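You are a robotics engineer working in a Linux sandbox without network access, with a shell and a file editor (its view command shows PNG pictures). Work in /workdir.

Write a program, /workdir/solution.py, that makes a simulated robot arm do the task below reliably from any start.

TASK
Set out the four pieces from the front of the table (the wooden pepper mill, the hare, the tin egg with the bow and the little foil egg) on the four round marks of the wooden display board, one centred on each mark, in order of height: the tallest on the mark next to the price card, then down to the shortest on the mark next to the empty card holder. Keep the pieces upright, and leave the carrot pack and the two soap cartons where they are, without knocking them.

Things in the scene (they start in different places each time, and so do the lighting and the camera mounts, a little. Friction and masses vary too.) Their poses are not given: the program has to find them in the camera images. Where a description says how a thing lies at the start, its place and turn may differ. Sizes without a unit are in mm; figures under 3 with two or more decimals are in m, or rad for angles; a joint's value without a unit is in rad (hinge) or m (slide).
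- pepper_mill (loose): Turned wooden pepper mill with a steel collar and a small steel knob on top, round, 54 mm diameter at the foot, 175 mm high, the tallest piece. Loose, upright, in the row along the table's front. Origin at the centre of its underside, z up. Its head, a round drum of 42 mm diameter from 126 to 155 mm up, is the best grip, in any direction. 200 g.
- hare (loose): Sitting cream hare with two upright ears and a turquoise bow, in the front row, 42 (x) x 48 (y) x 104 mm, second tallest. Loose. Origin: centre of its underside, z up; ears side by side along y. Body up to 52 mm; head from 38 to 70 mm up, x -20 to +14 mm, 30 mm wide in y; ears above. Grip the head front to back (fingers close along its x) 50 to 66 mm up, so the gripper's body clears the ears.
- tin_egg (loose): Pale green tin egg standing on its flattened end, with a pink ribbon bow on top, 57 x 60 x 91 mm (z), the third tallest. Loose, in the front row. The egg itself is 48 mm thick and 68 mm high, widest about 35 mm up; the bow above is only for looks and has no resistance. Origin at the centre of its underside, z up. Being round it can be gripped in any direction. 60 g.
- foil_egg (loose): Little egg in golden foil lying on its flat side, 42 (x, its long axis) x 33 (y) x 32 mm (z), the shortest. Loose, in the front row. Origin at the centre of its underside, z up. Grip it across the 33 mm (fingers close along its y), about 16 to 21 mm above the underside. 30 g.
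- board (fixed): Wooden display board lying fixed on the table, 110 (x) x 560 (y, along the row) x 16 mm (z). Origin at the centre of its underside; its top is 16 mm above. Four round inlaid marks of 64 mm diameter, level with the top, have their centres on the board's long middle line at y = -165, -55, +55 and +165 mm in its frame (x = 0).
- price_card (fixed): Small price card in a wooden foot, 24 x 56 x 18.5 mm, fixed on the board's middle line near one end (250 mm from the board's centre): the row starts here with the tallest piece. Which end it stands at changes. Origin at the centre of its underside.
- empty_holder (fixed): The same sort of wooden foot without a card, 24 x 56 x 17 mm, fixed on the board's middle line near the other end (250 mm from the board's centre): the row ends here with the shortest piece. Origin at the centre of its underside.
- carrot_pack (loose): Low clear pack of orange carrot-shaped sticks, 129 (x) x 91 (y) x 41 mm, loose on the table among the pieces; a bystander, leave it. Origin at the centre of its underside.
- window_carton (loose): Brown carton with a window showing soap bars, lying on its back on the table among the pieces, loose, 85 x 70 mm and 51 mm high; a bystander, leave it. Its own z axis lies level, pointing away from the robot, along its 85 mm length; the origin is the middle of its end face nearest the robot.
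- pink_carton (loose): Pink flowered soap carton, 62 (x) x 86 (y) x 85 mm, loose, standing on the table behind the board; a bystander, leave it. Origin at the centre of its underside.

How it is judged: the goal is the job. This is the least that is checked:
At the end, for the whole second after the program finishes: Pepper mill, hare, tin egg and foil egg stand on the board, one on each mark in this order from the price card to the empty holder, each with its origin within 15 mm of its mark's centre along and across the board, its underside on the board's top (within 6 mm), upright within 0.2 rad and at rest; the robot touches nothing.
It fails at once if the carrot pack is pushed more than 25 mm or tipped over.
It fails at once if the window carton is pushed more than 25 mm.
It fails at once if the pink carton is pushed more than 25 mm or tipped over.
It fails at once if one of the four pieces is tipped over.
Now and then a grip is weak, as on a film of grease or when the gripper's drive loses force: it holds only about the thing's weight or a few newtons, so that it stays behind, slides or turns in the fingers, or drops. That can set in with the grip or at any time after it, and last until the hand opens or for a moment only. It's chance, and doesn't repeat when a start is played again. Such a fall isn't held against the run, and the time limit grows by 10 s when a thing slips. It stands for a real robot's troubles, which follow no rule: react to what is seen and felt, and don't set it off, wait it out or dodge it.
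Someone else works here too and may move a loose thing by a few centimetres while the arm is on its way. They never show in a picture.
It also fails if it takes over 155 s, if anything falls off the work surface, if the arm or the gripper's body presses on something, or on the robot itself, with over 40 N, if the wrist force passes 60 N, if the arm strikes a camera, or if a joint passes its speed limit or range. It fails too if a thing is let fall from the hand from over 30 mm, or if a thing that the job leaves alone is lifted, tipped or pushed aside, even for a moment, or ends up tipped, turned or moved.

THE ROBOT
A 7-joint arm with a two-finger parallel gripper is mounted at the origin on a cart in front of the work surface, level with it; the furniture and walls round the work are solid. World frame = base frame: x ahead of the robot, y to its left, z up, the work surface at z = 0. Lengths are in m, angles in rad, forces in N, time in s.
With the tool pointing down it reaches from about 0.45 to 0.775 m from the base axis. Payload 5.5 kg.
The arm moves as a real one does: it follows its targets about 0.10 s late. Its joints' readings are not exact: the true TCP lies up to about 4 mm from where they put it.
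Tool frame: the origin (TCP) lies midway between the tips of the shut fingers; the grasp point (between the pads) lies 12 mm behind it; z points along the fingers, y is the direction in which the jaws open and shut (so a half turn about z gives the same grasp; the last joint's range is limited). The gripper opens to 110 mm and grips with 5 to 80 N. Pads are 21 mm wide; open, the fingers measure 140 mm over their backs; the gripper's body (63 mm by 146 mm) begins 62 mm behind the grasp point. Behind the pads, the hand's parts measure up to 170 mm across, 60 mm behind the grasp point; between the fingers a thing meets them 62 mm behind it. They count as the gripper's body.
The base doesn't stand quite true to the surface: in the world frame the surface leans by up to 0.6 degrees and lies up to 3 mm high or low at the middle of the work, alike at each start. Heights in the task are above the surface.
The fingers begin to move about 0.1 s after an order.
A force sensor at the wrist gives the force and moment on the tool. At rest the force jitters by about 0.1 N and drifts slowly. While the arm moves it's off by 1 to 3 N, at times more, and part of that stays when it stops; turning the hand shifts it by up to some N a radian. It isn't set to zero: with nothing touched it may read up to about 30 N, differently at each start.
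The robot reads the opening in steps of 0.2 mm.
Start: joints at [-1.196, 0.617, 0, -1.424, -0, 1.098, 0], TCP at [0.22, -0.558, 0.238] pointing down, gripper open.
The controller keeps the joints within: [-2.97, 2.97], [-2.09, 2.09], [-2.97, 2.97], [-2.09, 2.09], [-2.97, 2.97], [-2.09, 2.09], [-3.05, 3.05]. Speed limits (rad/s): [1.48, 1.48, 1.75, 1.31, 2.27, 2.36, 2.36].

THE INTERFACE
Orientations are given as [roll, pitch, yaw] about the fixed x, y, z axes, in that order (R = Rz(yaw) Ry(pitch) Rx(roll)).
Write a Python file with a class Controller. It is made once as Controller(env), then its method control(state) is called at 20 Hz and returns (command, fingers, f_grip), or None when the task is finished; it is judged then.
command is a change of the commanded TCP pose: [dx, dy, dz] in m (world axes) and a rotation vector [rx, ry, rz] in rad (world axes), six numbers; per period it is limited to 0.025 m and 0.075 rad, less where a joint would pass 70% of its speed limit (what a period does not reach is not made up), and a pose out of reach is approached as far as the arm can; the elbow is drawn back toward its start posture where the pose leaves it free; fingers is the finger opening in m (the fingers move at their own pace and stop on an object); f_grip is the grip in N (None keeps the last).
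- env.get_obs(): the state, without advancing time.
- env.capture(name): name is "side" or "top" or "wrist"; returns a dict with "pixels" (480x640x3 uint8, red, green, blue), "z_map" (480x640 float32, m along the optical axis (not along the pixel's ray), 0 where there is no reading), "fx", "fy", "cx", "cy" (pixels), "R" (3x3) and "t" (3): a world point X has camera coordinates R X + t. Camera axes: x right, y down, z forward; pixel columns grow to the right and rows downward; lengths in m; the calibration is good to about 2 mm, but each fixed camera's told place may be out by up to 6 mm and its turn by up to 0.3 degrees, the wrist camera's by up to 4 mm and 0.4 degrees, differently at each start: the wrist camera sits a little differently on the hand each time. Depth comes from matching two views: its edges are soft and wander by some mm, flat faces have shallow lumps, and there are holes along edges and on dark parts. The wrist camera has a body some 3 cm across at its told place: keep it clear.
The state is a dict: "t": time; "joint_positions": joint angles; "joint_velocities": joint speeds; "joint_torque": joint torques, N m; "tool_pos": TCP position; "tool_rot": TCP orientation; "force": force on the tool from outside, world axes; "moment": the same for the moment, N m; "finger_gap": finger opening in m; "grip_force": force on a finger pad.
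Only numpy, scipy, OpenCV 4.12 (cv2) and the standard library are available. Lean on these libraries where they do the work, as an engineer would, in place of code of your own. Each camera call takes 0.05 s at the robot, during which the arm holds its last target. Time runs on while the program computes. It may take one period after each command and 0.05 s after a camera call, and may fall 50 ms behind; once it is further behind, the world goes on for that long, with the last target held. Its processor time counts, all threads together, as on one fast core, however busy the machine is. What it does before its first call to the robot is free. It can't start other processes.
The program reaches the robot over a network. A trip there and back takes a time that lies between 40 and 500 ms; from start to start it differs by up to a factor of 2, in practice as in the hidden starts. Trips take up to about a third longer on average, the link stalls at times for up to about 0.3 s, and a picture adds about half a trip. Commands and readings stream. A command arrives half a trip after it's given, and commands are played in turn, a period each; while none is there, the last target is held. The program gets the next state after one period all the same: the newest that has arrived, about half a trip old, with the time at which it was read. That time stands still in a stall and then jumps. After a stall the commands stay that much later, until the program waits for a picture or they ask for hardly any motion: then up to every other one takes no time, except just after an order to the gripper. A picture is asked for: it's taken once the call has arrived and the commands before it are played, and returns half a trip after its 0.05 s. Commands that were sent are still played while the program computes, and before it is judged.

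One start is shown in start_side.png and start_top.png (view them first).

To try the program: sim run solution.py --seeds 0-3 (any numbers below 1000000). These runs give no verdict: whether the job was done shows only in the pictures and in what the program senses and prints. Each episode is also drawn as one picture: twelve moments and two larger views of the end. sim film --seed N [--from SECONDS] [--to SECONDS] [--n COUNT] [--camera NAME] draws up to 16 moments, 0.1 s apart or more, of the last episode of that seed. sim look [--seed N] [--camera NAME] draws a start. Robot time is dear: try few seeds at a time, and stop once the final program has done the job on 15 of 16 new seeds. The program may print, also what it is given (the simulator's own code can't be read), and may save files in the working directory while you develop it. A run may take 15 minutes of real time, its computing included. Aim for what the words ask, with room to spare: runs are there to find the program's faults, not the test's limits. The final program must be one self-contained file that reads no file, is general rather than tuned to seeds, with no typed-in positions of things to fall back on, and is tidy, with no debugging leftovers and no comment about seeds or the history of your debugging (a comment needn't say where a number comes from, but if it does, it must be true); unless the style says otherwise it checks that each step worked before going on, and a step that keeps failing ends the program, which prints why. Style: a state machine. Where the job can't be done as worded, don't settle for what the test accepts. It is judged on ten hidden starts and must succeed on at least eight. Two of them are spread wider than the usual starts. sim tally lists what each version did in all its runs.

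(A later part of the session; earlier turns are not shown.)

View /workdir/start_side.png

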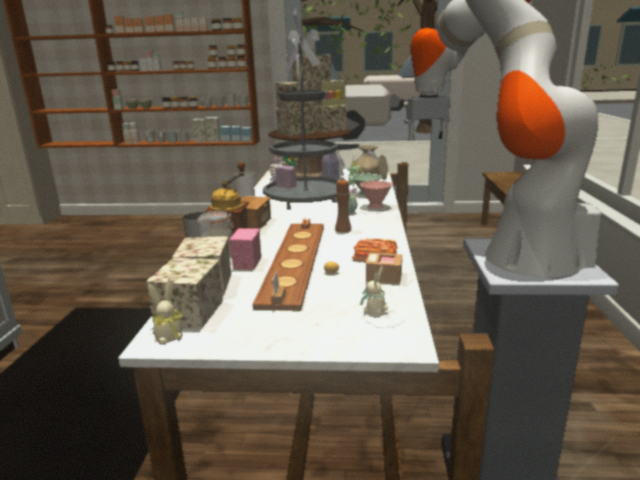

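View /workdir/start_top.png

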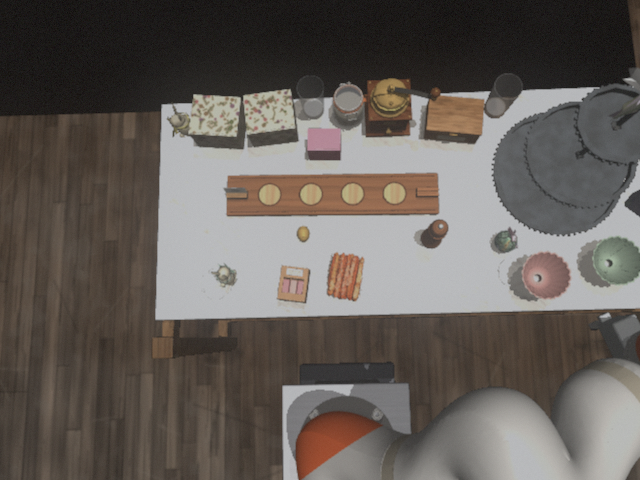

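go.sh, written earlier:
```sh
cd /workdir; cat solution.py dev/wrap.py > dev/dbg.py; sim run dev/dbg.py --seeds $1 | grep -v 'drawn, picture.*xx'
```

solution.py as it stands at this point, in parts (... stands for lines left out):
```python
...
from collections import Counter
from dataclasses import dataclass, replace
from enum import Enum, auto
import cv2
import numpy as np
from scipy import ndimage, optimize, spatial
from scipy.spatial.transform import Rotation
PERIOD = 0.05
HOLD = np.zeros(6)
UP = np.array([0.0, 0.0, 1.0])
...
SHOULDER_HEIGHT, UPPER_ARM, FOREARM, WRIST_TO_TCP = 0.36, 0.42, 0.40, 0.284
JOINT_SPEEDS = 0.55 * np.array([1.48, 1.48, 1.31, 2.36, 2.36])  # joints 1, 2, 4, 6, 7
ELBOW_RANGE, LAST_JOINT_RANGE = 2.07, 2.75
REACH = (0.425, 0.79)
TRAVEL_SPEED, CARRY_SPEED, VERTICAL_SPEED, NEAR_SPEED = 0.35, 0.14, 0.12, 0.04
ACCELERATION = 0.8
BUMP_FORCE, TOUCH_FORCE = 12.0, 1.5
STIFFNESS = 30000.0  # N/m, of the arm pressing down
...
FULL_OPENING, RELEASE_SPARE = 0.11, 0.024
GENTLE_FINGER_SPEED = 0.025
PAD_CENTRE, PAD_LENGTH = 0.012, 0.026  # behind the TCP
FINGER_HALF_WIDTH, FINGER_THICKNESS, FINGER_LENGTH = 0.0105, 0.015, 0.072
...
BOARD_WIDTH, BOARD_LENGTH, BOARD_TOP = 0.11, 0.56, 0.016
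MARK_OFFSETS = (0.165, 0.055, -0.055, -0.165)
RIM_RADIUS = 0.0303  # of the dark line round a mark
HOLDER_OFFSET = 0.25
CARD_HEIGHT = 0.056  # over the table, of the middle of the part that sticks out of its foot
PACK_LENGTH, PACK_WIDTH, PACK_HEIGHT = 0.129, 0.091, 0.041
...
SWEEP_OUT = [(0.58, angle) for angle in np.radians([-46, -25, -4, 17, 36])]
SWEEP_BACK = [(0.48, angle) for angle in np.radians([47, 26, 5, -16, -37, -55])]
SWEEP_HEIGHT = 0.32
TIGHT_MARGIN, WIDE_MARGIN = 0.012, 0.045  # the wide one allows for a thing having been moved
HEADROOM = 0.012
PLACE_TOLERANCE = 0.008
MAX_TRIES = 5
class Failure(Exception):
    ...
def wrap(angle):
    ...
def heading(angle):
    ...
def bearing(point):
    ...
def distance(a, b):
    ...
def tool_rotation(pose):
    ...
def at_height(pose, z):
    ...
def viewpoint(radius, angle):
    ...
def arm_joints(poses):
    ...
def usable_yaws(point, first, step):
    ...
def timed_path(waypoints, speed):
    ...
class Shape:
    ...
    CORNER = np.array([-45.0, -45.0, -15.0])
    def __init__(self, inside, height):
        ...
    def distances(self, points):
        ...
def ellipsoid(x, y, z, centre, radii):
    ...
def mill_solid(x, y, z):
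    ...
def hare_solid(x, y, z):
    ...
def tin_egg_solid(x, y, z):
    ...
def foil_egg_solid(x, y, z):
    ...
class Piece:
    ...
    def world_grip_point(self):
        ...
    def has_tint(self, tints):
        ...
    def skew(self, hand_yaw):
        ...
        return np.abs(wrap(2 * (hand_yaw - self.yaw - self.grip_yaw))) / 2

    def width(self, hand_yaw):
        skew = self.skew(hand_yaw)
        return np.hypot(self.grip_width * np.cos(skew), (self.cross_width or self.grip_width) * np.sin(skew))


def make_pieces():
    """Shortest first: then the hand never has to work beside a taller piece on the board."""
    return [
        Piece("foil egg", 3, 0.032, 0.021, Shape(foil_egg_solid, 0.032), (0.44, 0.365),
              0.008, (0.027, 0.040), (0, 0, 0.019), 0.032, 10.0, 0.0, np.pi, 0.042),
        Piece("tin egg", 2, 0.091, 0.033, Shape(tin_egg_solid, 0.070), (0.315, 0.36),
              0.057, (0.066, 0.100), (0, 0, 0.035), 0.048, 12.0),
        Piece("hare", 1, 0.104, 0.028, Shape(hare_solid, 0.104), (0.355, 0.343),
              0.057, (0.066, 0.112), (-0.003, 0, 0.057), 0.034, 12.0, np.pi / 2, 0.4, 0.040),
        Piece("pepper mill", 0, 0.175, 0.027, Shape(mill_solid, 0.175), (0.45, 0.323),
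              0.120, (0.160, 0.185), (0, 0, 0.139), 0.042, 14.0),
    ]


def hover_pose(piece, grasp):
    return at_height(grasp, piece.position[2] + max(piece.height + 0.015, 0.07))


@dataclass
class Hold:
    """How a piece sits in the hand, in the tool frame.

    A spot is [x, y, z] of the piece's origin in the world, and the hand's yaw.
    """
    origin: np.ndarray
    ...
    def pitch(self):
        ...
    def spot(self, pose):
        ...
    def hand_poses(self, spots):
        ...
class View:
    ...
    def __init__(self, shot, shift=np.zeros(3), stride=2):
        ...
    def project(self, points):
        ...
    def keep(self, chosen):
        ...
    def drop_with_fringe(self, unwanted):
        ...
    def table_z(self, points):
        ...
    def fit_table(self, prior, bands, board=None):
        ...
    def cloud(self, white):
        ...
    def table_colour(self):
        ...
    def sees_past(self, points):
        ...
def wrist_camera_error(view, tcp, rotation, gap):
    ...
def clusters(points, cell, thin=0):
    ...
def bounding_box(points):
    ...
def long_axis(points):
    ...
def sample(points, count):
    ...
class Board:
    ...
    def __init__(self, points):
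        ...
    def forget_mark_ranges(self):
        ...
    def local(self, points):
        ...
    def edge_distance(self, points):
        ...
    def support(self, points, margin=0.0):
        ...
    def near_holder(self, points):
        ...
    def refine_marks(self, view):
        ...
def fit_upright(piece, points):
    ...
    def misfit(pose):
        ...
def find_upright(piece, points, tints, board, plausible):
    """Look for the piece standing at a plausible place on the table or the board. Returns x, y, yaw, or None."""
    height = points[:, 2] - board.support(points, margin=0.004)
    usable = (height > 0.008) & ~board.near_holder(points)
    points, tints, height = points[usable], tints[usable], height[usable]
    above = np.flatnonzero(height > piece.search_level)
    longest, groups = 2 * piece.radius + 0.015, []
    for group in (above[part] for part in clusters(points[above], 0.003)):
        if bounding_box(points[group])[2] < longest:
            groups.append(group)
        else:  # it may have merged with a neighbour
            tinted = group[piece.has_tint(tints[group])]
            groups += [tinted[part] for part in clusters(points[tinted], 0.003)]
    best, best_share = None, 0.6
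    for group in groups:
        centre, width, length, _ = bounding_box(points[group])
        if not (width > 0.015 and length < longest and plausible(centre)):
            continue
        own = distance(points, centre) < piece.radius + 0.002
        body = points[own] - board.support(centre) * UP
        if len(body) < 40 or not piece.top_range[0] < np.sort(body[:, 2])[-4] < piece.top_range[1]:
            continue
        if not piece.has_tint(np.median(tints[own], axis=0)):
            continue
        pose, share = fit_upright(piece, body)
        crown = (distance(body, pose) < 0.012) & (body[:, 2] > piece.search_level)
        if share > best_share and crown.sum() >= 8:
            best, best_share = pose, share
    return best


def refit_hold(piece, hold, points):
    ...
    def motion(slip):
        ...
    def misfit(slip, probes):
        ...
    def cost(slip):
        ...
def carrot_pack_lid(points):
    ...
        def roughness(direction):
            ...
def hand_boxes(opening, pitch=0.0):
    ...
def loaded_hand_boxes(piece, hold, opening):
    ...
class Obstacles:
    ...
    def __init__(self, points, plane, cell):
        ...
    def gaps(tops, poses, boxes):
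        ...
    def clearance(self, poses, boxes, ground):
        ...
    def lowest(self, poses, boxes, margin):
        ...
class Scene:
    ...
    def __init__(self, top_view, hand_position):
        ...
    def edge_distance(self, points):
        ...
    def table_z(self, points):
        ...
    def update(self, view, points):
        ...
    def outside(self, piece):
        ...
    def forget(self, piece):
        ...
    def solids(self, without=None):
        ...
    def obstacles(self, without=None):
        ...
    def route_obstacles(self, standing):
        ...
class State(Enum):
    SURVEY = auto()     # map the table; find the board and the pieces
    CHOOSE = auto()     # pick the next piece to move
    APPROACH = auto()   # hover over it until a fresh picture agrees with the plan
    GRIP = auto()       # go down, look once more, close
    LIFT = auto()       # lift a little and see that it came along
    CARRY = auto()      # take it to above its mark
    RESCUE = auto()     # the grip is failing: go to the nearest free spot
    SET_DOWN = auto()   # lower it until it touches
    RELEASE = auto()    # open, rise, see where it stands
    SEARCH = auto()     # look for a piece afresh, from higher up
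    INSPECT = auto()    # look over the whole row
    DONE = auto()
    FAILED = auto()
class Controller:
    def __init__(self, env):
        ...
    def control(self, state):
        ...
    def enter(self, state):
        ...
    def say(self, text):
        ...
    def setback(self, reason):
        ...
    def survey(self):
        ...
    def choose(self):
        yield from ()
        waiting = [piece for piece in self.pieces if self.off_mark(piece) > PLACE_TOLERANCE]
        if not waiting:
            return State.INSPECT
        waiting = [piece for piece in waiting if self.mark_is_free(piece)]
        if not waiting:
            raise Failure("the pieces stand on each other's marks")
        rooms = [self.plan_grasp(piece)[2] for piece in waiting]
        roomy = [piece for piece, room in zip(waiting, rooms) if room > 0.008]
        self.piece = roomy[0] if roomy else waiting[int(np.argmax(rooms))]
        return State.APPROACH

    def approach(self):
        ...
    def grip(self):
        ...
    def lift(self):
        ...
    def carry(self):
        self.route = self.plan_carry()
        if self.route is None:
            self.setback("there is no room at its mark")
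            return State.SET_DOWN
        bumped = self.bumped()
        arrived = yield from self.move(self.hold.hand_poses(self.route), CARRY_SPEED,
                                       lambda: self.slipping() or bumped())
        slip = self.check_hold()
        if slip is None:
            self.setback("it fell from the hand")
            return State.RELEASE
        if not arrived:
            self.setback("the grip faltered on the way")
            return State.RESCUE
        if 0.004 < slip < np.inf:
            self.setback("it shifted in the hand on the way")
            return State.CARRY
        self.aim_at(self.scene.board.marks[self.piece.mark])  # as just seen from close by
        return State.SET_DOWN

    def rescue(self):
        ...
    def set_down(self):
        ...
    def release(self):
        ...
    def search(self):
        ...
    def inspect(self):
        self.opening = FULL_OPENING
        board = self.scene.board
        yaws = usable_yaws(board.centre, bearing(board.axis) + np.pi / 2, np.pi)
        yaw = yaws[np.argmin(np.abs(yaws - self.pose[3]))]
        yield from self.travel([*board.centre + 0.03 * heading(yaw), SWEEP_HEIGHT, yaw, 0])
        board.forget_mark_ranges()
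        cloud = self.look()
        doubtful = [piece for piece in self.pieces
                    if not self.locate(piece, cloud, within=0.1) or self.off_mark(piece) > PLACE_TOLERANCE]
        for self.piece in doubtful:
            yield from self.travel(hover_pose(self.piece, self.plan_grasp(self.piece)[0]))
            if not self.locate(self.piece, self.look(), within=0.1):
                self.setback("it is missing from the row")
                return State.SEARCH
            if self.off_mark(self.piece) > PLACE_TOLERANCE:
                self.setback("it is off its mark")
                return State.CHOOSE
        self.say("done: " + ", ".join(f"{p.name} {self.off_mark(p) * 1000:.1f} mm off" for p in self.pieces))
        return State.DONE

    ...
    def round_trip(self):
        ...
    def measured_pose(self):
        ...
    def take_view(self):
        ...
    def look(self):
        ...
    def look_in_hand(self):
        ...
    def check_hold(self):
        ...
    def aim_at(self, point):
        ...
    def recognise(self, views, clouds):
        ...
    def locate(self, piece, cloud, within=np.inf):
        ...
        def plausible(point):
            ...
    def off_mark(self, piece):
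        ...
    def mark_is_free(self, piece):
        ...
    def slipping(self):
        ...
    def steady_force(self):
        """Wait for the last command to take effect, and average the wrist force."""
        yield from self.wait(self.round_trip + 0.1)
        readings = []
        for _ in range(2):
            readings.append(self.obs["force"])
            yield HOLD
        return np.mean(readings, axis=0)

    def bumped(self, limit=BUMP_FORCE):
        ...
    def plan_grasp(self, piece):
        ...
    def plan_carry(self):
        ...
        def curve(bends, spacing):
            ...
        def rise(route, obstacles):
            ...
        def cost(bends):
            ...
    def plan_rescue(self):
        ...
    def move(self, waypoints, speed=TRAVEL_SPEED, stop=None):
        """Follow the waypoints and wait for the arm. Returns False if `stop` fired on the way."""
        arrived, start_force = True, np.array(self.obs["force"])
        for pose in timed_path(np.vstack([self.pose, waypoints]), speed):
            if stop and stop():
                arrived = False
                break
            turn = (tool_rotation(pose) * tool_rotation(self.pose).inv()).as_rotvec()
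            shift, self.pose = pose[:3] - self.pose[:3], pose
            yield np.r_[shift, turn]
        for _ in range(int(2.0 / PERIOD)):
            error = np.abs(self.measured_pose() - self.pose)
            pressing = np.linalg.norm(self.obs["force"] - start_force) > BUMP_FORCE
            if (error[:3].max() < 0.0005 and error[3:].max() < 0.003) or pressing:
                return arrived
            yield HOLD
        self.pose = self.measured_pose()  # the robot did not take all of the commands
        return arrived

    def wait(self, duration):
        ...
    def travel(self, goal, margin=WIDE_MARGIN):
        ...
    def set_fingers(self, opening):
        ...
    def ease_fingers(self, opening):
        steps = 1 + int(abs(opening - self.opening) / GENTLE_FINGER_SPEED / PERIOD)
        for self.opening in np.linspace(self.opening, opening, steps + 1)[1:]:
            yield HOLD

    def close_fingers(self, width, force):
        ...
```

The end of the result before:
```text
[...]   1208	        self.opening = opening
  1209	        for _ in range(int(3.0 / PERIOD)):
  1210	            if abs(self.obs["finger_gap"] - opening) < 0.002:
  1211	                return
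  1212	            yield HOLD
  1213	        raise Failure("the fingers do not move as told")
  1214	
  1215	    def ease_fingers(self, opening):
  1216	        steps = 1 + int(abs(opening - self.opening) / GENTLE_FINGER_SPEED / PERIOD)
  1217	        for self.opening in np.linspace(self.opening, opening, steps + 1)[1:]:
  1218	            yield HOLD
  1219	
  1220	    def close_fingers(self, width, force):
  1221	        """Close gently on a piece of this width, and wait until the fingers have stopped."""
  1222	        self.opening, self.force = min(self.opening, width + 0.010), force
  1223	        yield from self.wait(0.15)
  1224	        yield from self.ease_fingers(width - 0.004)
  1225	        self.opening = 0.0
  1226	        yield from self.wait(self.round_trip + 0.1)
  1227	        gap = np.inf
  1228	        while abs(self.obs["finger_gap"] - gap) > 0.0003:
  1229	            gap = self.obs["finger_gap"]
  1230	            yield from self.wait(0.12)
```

```bash
cd /workdir && python3 - <<'EOF'
s = open('solution.py').read()
def rep(a, b):
    global s
    assert s.count(a) == 1, a
    s = s.replace(a, b)
i, j = s.index('def make_pieces():'), s.index('def hover_pose(')
s = s[:i] + '''def make_pieces():
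    """In the preferred order, shortest first, which spares the hand working beside taller pieces on the board."""
    return [
        Piece("foil egg", mark=3, height=0.032, radius=0.021, shape=Shape(foil_egg_solid, 0.032),
              tint=(0.44, 0.365), search_level=0.008, top_range=(0.027, 0.040),
              grip_point=(0, 0, 0.019), grip_width=0.032, grip_force=10.0, grip_yaw=0.0, cross_width=0.042),
        Piece("tin egg", mark=2, height=0.091, radius=0.033, shape=Shape(tin_egg_solid, 0.070),
              tint=(0.315, 0.36), search_level=0.057, top_range=(0.066, 0.100),
              grip_point=(0, 0, 0.035), grip_width=0.048, grip_force=12.0),
        Piece("hare", mark=1, height=0.104, radius=0.028, shape=Shape(hare_solid, 0.104),
              tint=(0.355, 0.343), search_level=0.057, top_range=(0.066, 0.112),
              grip_point=(-0.003, 0, 0.057), grip_width=0.034, grip_force=12.0,
              grip_yaw=np.pi / 2, yaw_slack=0.4, cross_width=0.040),
        Piece("pepper mill", mark=0, height=0.175, radius=0.027, shape=Shape(mill_solid, 0.175),
              tint=(0.45, 0.323), search_level=0.120, top_range=(0.160, 0.185),
              grip_point=(0, 0, 0.139), grip_width=0.042, grip_force=14.0),
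    ]


''' + s[j:]
rep('''        if len(body) < 40 or not piece.top_range[0] < np.sort(body[:, 2])[-4] < piece.top_range[1]:
            continue
''', '''        if np.sum(body[:, 2] < piece.shape.height + 0.002) < 40:
            continue
        if not piece.top_range[0] < np.sort(body[:, 2])[-4] < piece.top_range[1]:
            continue
''')
rep('''        yield from ()
''', '''        yield HOLD
''')
rep('''            self.setback("it shifted in the hand on the way")
''', '''            self.setback("it shifted in the hand on the way")
            self.aim_at(self.hold.spot(self.pose))
''')
rep('''        for self.piece in doubtful:
            yield from self.travel(hover_pose(self.piece, self.plan_grasp(self.piece)[0]))
            if not self.locate(self.piece, self.look(), within=0.1):
                self.setback("it is missing from the row")
                return State.SEARCH
            if self.off_mark(self.piece) > PLACE_TOLERANCE:
''', '''        for piece in doubtful:
            self.piece = piece
            yield from self.travel(hover_pose(piece, self.plan_grasp(piece)[0]))
            if not self.locate(piece, self.look(), within=0.1):
                self.setback("it is missing from the row")
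                return State.SEARCH
            if self.off_mark(piece) > PLACE_TOLERANCE:
''')
rep('''        for self.opening in np.linspace(self.opening, opening, steps + 1)[1:]:
            yield HOLD
''', '''        for step in np.linspace(self.opening, opening, steps + 1)[1:]:
            self.opening = step
            yield HOLD
''')
open('solution.py','w').write(s)
EOF
awk 'length>120' solution.py; python3 -c "import ast;ast.parse(open('solution.py').read())"; md5sum solution.py; time sim run solution.py --seeds 200-203
```

```text
80ac8c75575fc5ccf3a7463a8b8841f4  solution.py
seed 200: ran (78.28 s, 1.05 s of it while the program computed)
  peaks (forces smoothed over 0.04 s; joint_speed as a share of its limit): {'wrist_N': 6.55, 'joint_speed': 0.54}
  printed:
      25.4 s  foil egg: stands 1.7 mm from the centre of its mark
      44.2 s  hare: stands 0.6 mm from the centre of its mark
      57.7 s  pepper mill: stands 0.4 mm from the centre of its mark
      74.7 s  tin egg: stands 0.7 mm from the centre of its mark
      76.5 s  done: foil egg 1.9 mm off, tin egg 1.3 mm off, hare 3.0 mm off, pepper mill 1.6 mm off
seed 201: ran (74.7 s, 1.06 s of it while the program computed)
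  peaks (forces smoothed over 0.04 s; joint_speed as a share of its limit): {'wrist_N': 6.55, 'joint_speed': 0.55}
  printed:
      25.2 s  foil egg: stands 0.2 mm from the centre of its mark
      41.2 s  tin egg: stands 1.1 mm from the centre of its mark
      57.3 s  hare: stands 1.4 mm from the centre of its mark
      71.0 s  pepper mill: stands 0.3 mm from the centre of its mark
      73.0 s  done: foil egg 1.8 mm off, tin egg 3.3 mm off, hare 1.4 mm off, pepper mill 0.2 mm off
seed 202: ran (76.94 s, 0.97 s of it while the program computed)
  peaks (forces smoothed over 0.04 s; joint_speed as a share of its limit): {'wrist_N': 5.82, 'joint_speed': 0.55}
  printed:
      26.9 s  foil egg: stands 1.4 mm from the centre of its mark
      43.8 s  tin egg: stands 0.5 mm from the centre of its mark
      60.3 s  hare: stands 1.2 mm from the centre of its mark
      73.7 s  pepper mill: stands 0.2 mm from the centre of its mark
      75.3 s  done: foil egg 0.6 mm off, tin egg 1.2 mm off, hare 3.2 mm off, pepper mill 2.1 mm off
seed 203: ran (83.95 s, 0.9 s of it while the program computed)
  peaks (forces smoothed over 0.04 s; joint_speed as a share of its limit): {'wrist_N': 5.69, 'joint_speed': 0.55}; upsets: ['pepper_mill was moved 23 mm at 42.0 s']
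  printed:
      23.7 s  tin egg: stands 0.2 mm from the centre of its mark
      39.5 s  hare: stands 0.6 mm from the centre of its mark
      55.1 s  pepper mill: stands 0.3 mm from the centre of its mark
      58.6 s  foil egg: there is no room for the fingers
      63.4 s  foil egg: there is no room for the fingers
      68.3 s  foil egg: there is no room for the fingers
      72.9 s  foil egg: there is no room for the fingers
      77.5 s  foil egg: there is no room for the fingers
      82.3 s  foil egg: there is no room for the fingers
      82.3 s  giving up in APPROACH: the foil egg keeps failing, last because there is no room for the fingers
seed 200 drawn, picture: /workdir/pics/film_56_200.png
seed 201 drawn, picture: /workdir/pics/film_56_201.png
seed 202 drawn, picture: /workdir/pics/film_56_202.png
seed 203 drawn, picture: /workdir/pics/film_56_203.png
4 run

real	2m34.555s
user	0m0.041s
sys	0m0.007s
```

View /workdir/pics/film_56_203.png

```bash
cd /workdir && cat dev/go.sh dev/wrap.py dev/replay.py dev/sh.py; sim look --seed 203 --camera top
```

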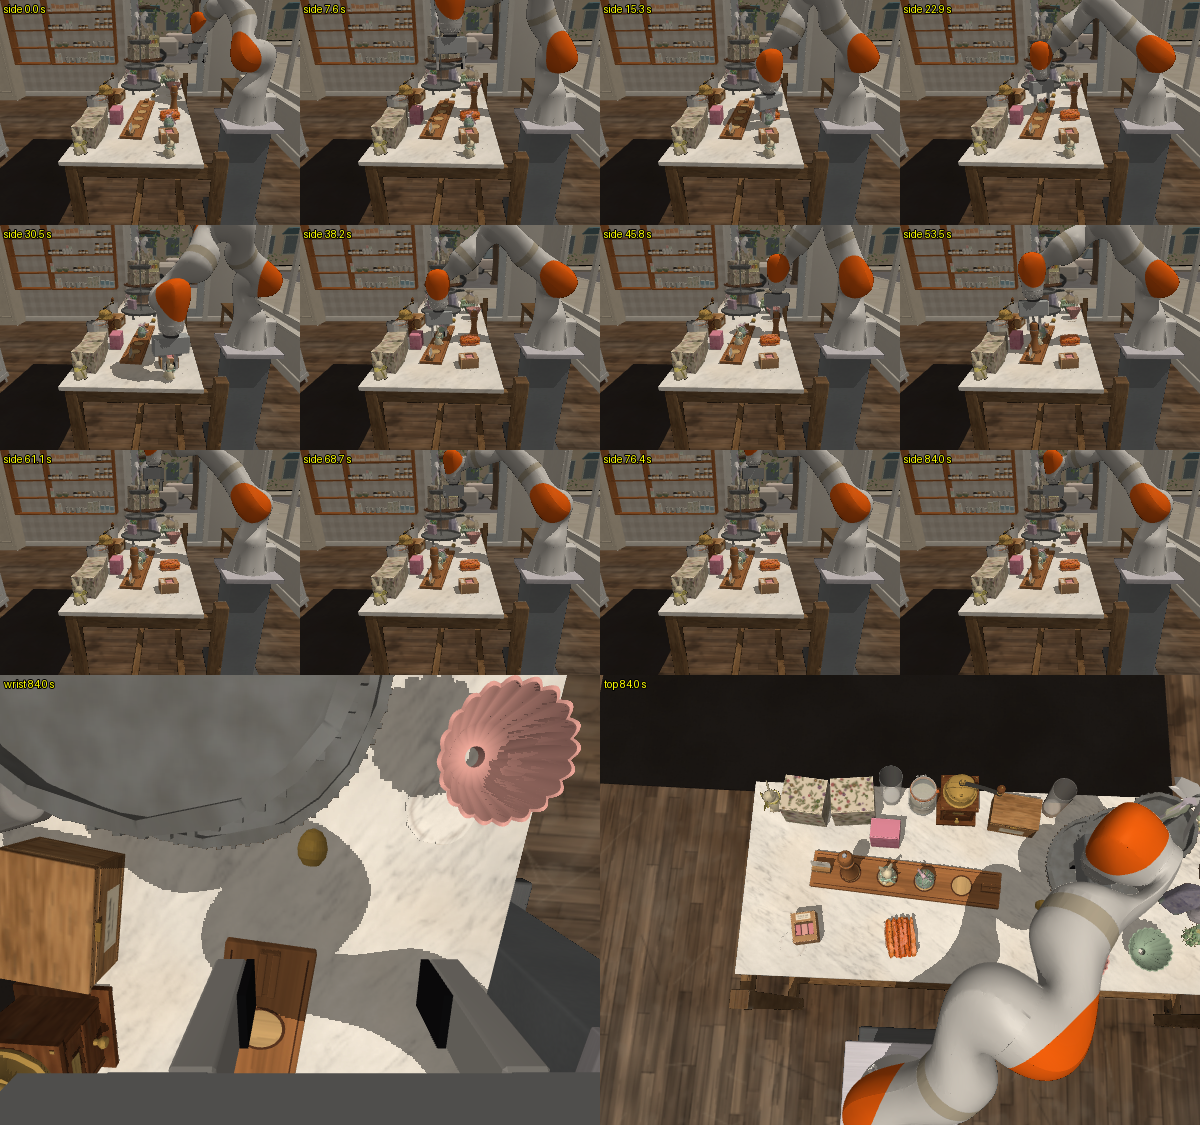

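```text
cd /workdir; cat solution.py dev/wrap.py > dev/dbg.py; sim run dev/dbg.py --seeds $1 | grep -v 'drawn, picture'

# ---- development wrapper: logs states and saves every picture
import pickle as _pk, time as _time, os as _os
_Base = Controller
class _Env:
    def __init__(s, env, c): s.env=env; s.c=c
    def get_obs(s): return s.env.get_obs()
    def capture(s, n):
        r=s.env.capture(n); c=s.c
        c._shots.append(dict(cam=n,shot=r,pose=c.pose.copy(),obs=c.obs,state=c.state.name,piece=c.piece and c.piece.name)); return r
class Controller(_Base):
    def __init__(s, env):
        s._shots=[]; s._log=[]; s._cpu=0; s._states=[]
        super().__init__(_Env(env,s))
    def enter(s, st):
        s._states.append('%s@%.1f'%(st.name[:4],s.obs['t'])); super().enter(st)
    def check_hold(s):
        r=super().check_hold()
        if r is None or r>.0005: s.say('  hold moved %s gap %.1f pitch %.2f origin %s'%(r and round(r*1e3,1),s.obs['finger_gap']*1e3,s.hold.pitch(),(s.hold.origin*1e3).round(1)))
        return r
    def control(s, st):
        t=_time.process_time()
        try: r=super().control(st)
        except Exception:
            import traceback; print(traceback.format_exc()); r=None
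        s._cpu+=_time.process_time()-t
        s._log.append((st,s.state.name,None if s.pose is None else s.pose.copy(),s.opening,s.piece and s.piece.name))
        if r is None:
            key=int(abs(s._log[0][0]['force'][0])*1e4)
            print('key',key,'trip %.2f'%s.round_trip,'cpu %.1f'%s._cpu,'shots',len(s._shots))
            _os.makedirs('/workdir/data/r_%d'%key,exist_ok=True)
            for f in _os.listdir('/workdir/data/r_%d'%key): _os.remove('/workdir/data/r_%d/'%key+f)
            _pk.dump(s._log,open('/workdir/data/r_%d/log.pkl'%key,'wb'))
            for i,x in enumerate(s._shots): _pk.dump(x,open('/workdir/data/r_%d/%03d.pkl'%(key,i),'wb'))
        return r
import sys,pickle,glob; sys.path.insert(0,'/workdir')
import numpy as np, cv2, solution as S
np.set_printoptions(precision=1,suppress=True,linewidth=200)
class Env:
    def capture(s,n): return s.shot
    def get_obs(s): return dict(t=0)
def load(key):
    D=[pickle.load(open(f,'rb')) for f in sorted(glob.glob(f'/workdir/data/r_{key}/0*.pkl'))]
    env=Env(); c=S.Controller(env); c.obs=D[0]['obs']; c.pose=D[0]['pose']
    c.scene=S.Scene(S.View(D[0]['shot']),c.pose[:3]); c.camera_error=S.wrist_camera_error(S.View(D[1]['shot'],stride=1),c.pose[:3],S.tool_rotation(c.pose),c.obs['finger_gap'])
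    cl=[];vs=[]
    def at(i):
        d=D[i]; env.shot=d['shot']; c.obs=d['obs']; c.pose=d['pose']; return d
    for i in range(2,7): at(i); cl.append(c.look()); vs.append(c.view)
    c.scene.plane=np.mean([v.plane for v in vs],0); P,T=(np.vstack(p) for p in zip(*cl)); b=c.scene.board=S.Board(P)
    for v in vs: b.refine_marks(v)
    for p in c.pieces: c.locate(p,(P,T))
    return c,D,at
if __name__=='__main__':
    c,D,at=load(sys.argv[1]); print('cam',c.camera_error*1e3)
    for i in range(7,len(D)):
        d=at(i); cl=c.look(); out=[]
        for p in c.pieces:
            r=S.find_upright(p,*cl,c.scene.board)
            if r is not None: out.append('%s %s'%(p.name[:4],r*[1e3,1e3,57.3]))
        print(i,d['state'],d['piece'],d['pose']*[1e3,1e3,1e3,57.3,57.3],'|',*out,'\n        marks',(np.array(c.scene.board.marks)*1e3).ravel(),'plane',c.view.plane*1e3)
import sys,pickle,glob,numpy as np,cv2
from u import *
ims=[]
for i in sys.argv[2:]:
    d=pickle.load(open(f'/workdir/data/r_{sys.argv[1]}/{int(i):03d}.pkl','rb')); c=d['shot']; P,ok=cloud(c)
    im=np.ascontiguousarray(c['pixels'][...,::-1]); im=np.clip(im*1.4,0,255).astype(np.uint8); cv2.putText(im,'%s %s %s %.1f'%(i,d['state'],d['piece'],d['obs']['t']),(5,20),0,.7,(0,255,255),2)
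    ims.append(im)
while len(ims)%3: ims.append(ims[0]*0)
cv2.imwrite('/workdir/m.png',np.vstack([np.hstack(ims[i:i+3]) for i in range(0,len(ims),3)]))
picture: /workdir/pics/look_33.png
```

View /workdir/pics/look_33.png

```bash
cd /workdir && cat solution.py dev/wrap.py > dev/short.py && cat >> dev/short.py <<'EOF'

_B2 = Controller
class Controller(_B2):
    def choose(s):
        p = s.piece = s.pieces[0]
        if s.tries[p.name] >= 1:
            return State.DONE
        print(p.position, p.yaw, s.plan_grasp(p))
        yield HOLD
        return State.APPROACH
EOF
sim run dev/short.py --seeds 203
```

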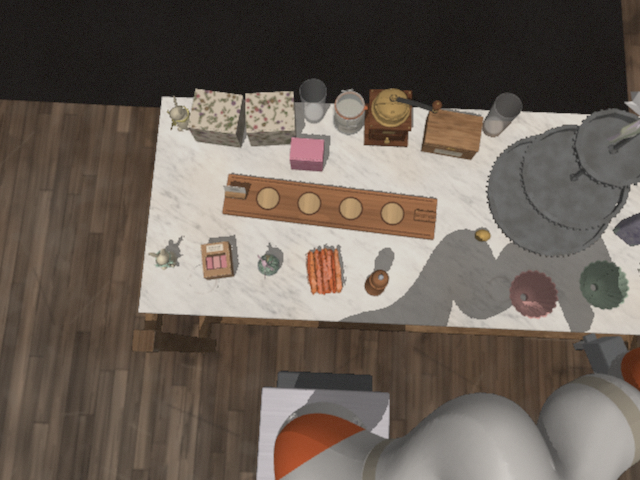

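```text
seed 203: ran (15.69 s, 0.22 s of it while the program computed)
  peaks (forces smoothed over 0.04 s; joint_speed as a share of its limit): {'wrist_N': 2.14, 'joint_speed': 0.55}
  printed:
    [ 0.55704694 -0.39327794  0.00176946] 4.691102567677871 (array([ 0.55704694, -0.39327794,  0.00876946,  1.54950991,  0.        ]), np.float64(0.066), np.float64(0.0))
      11.8 s  foil egg: there is no room for the fingers
    key 120147 trip 0.16 cpu 0.8 shots 9
seed 203 drawn, picture: /workdir/pics/film_57_203.png
1 run
```

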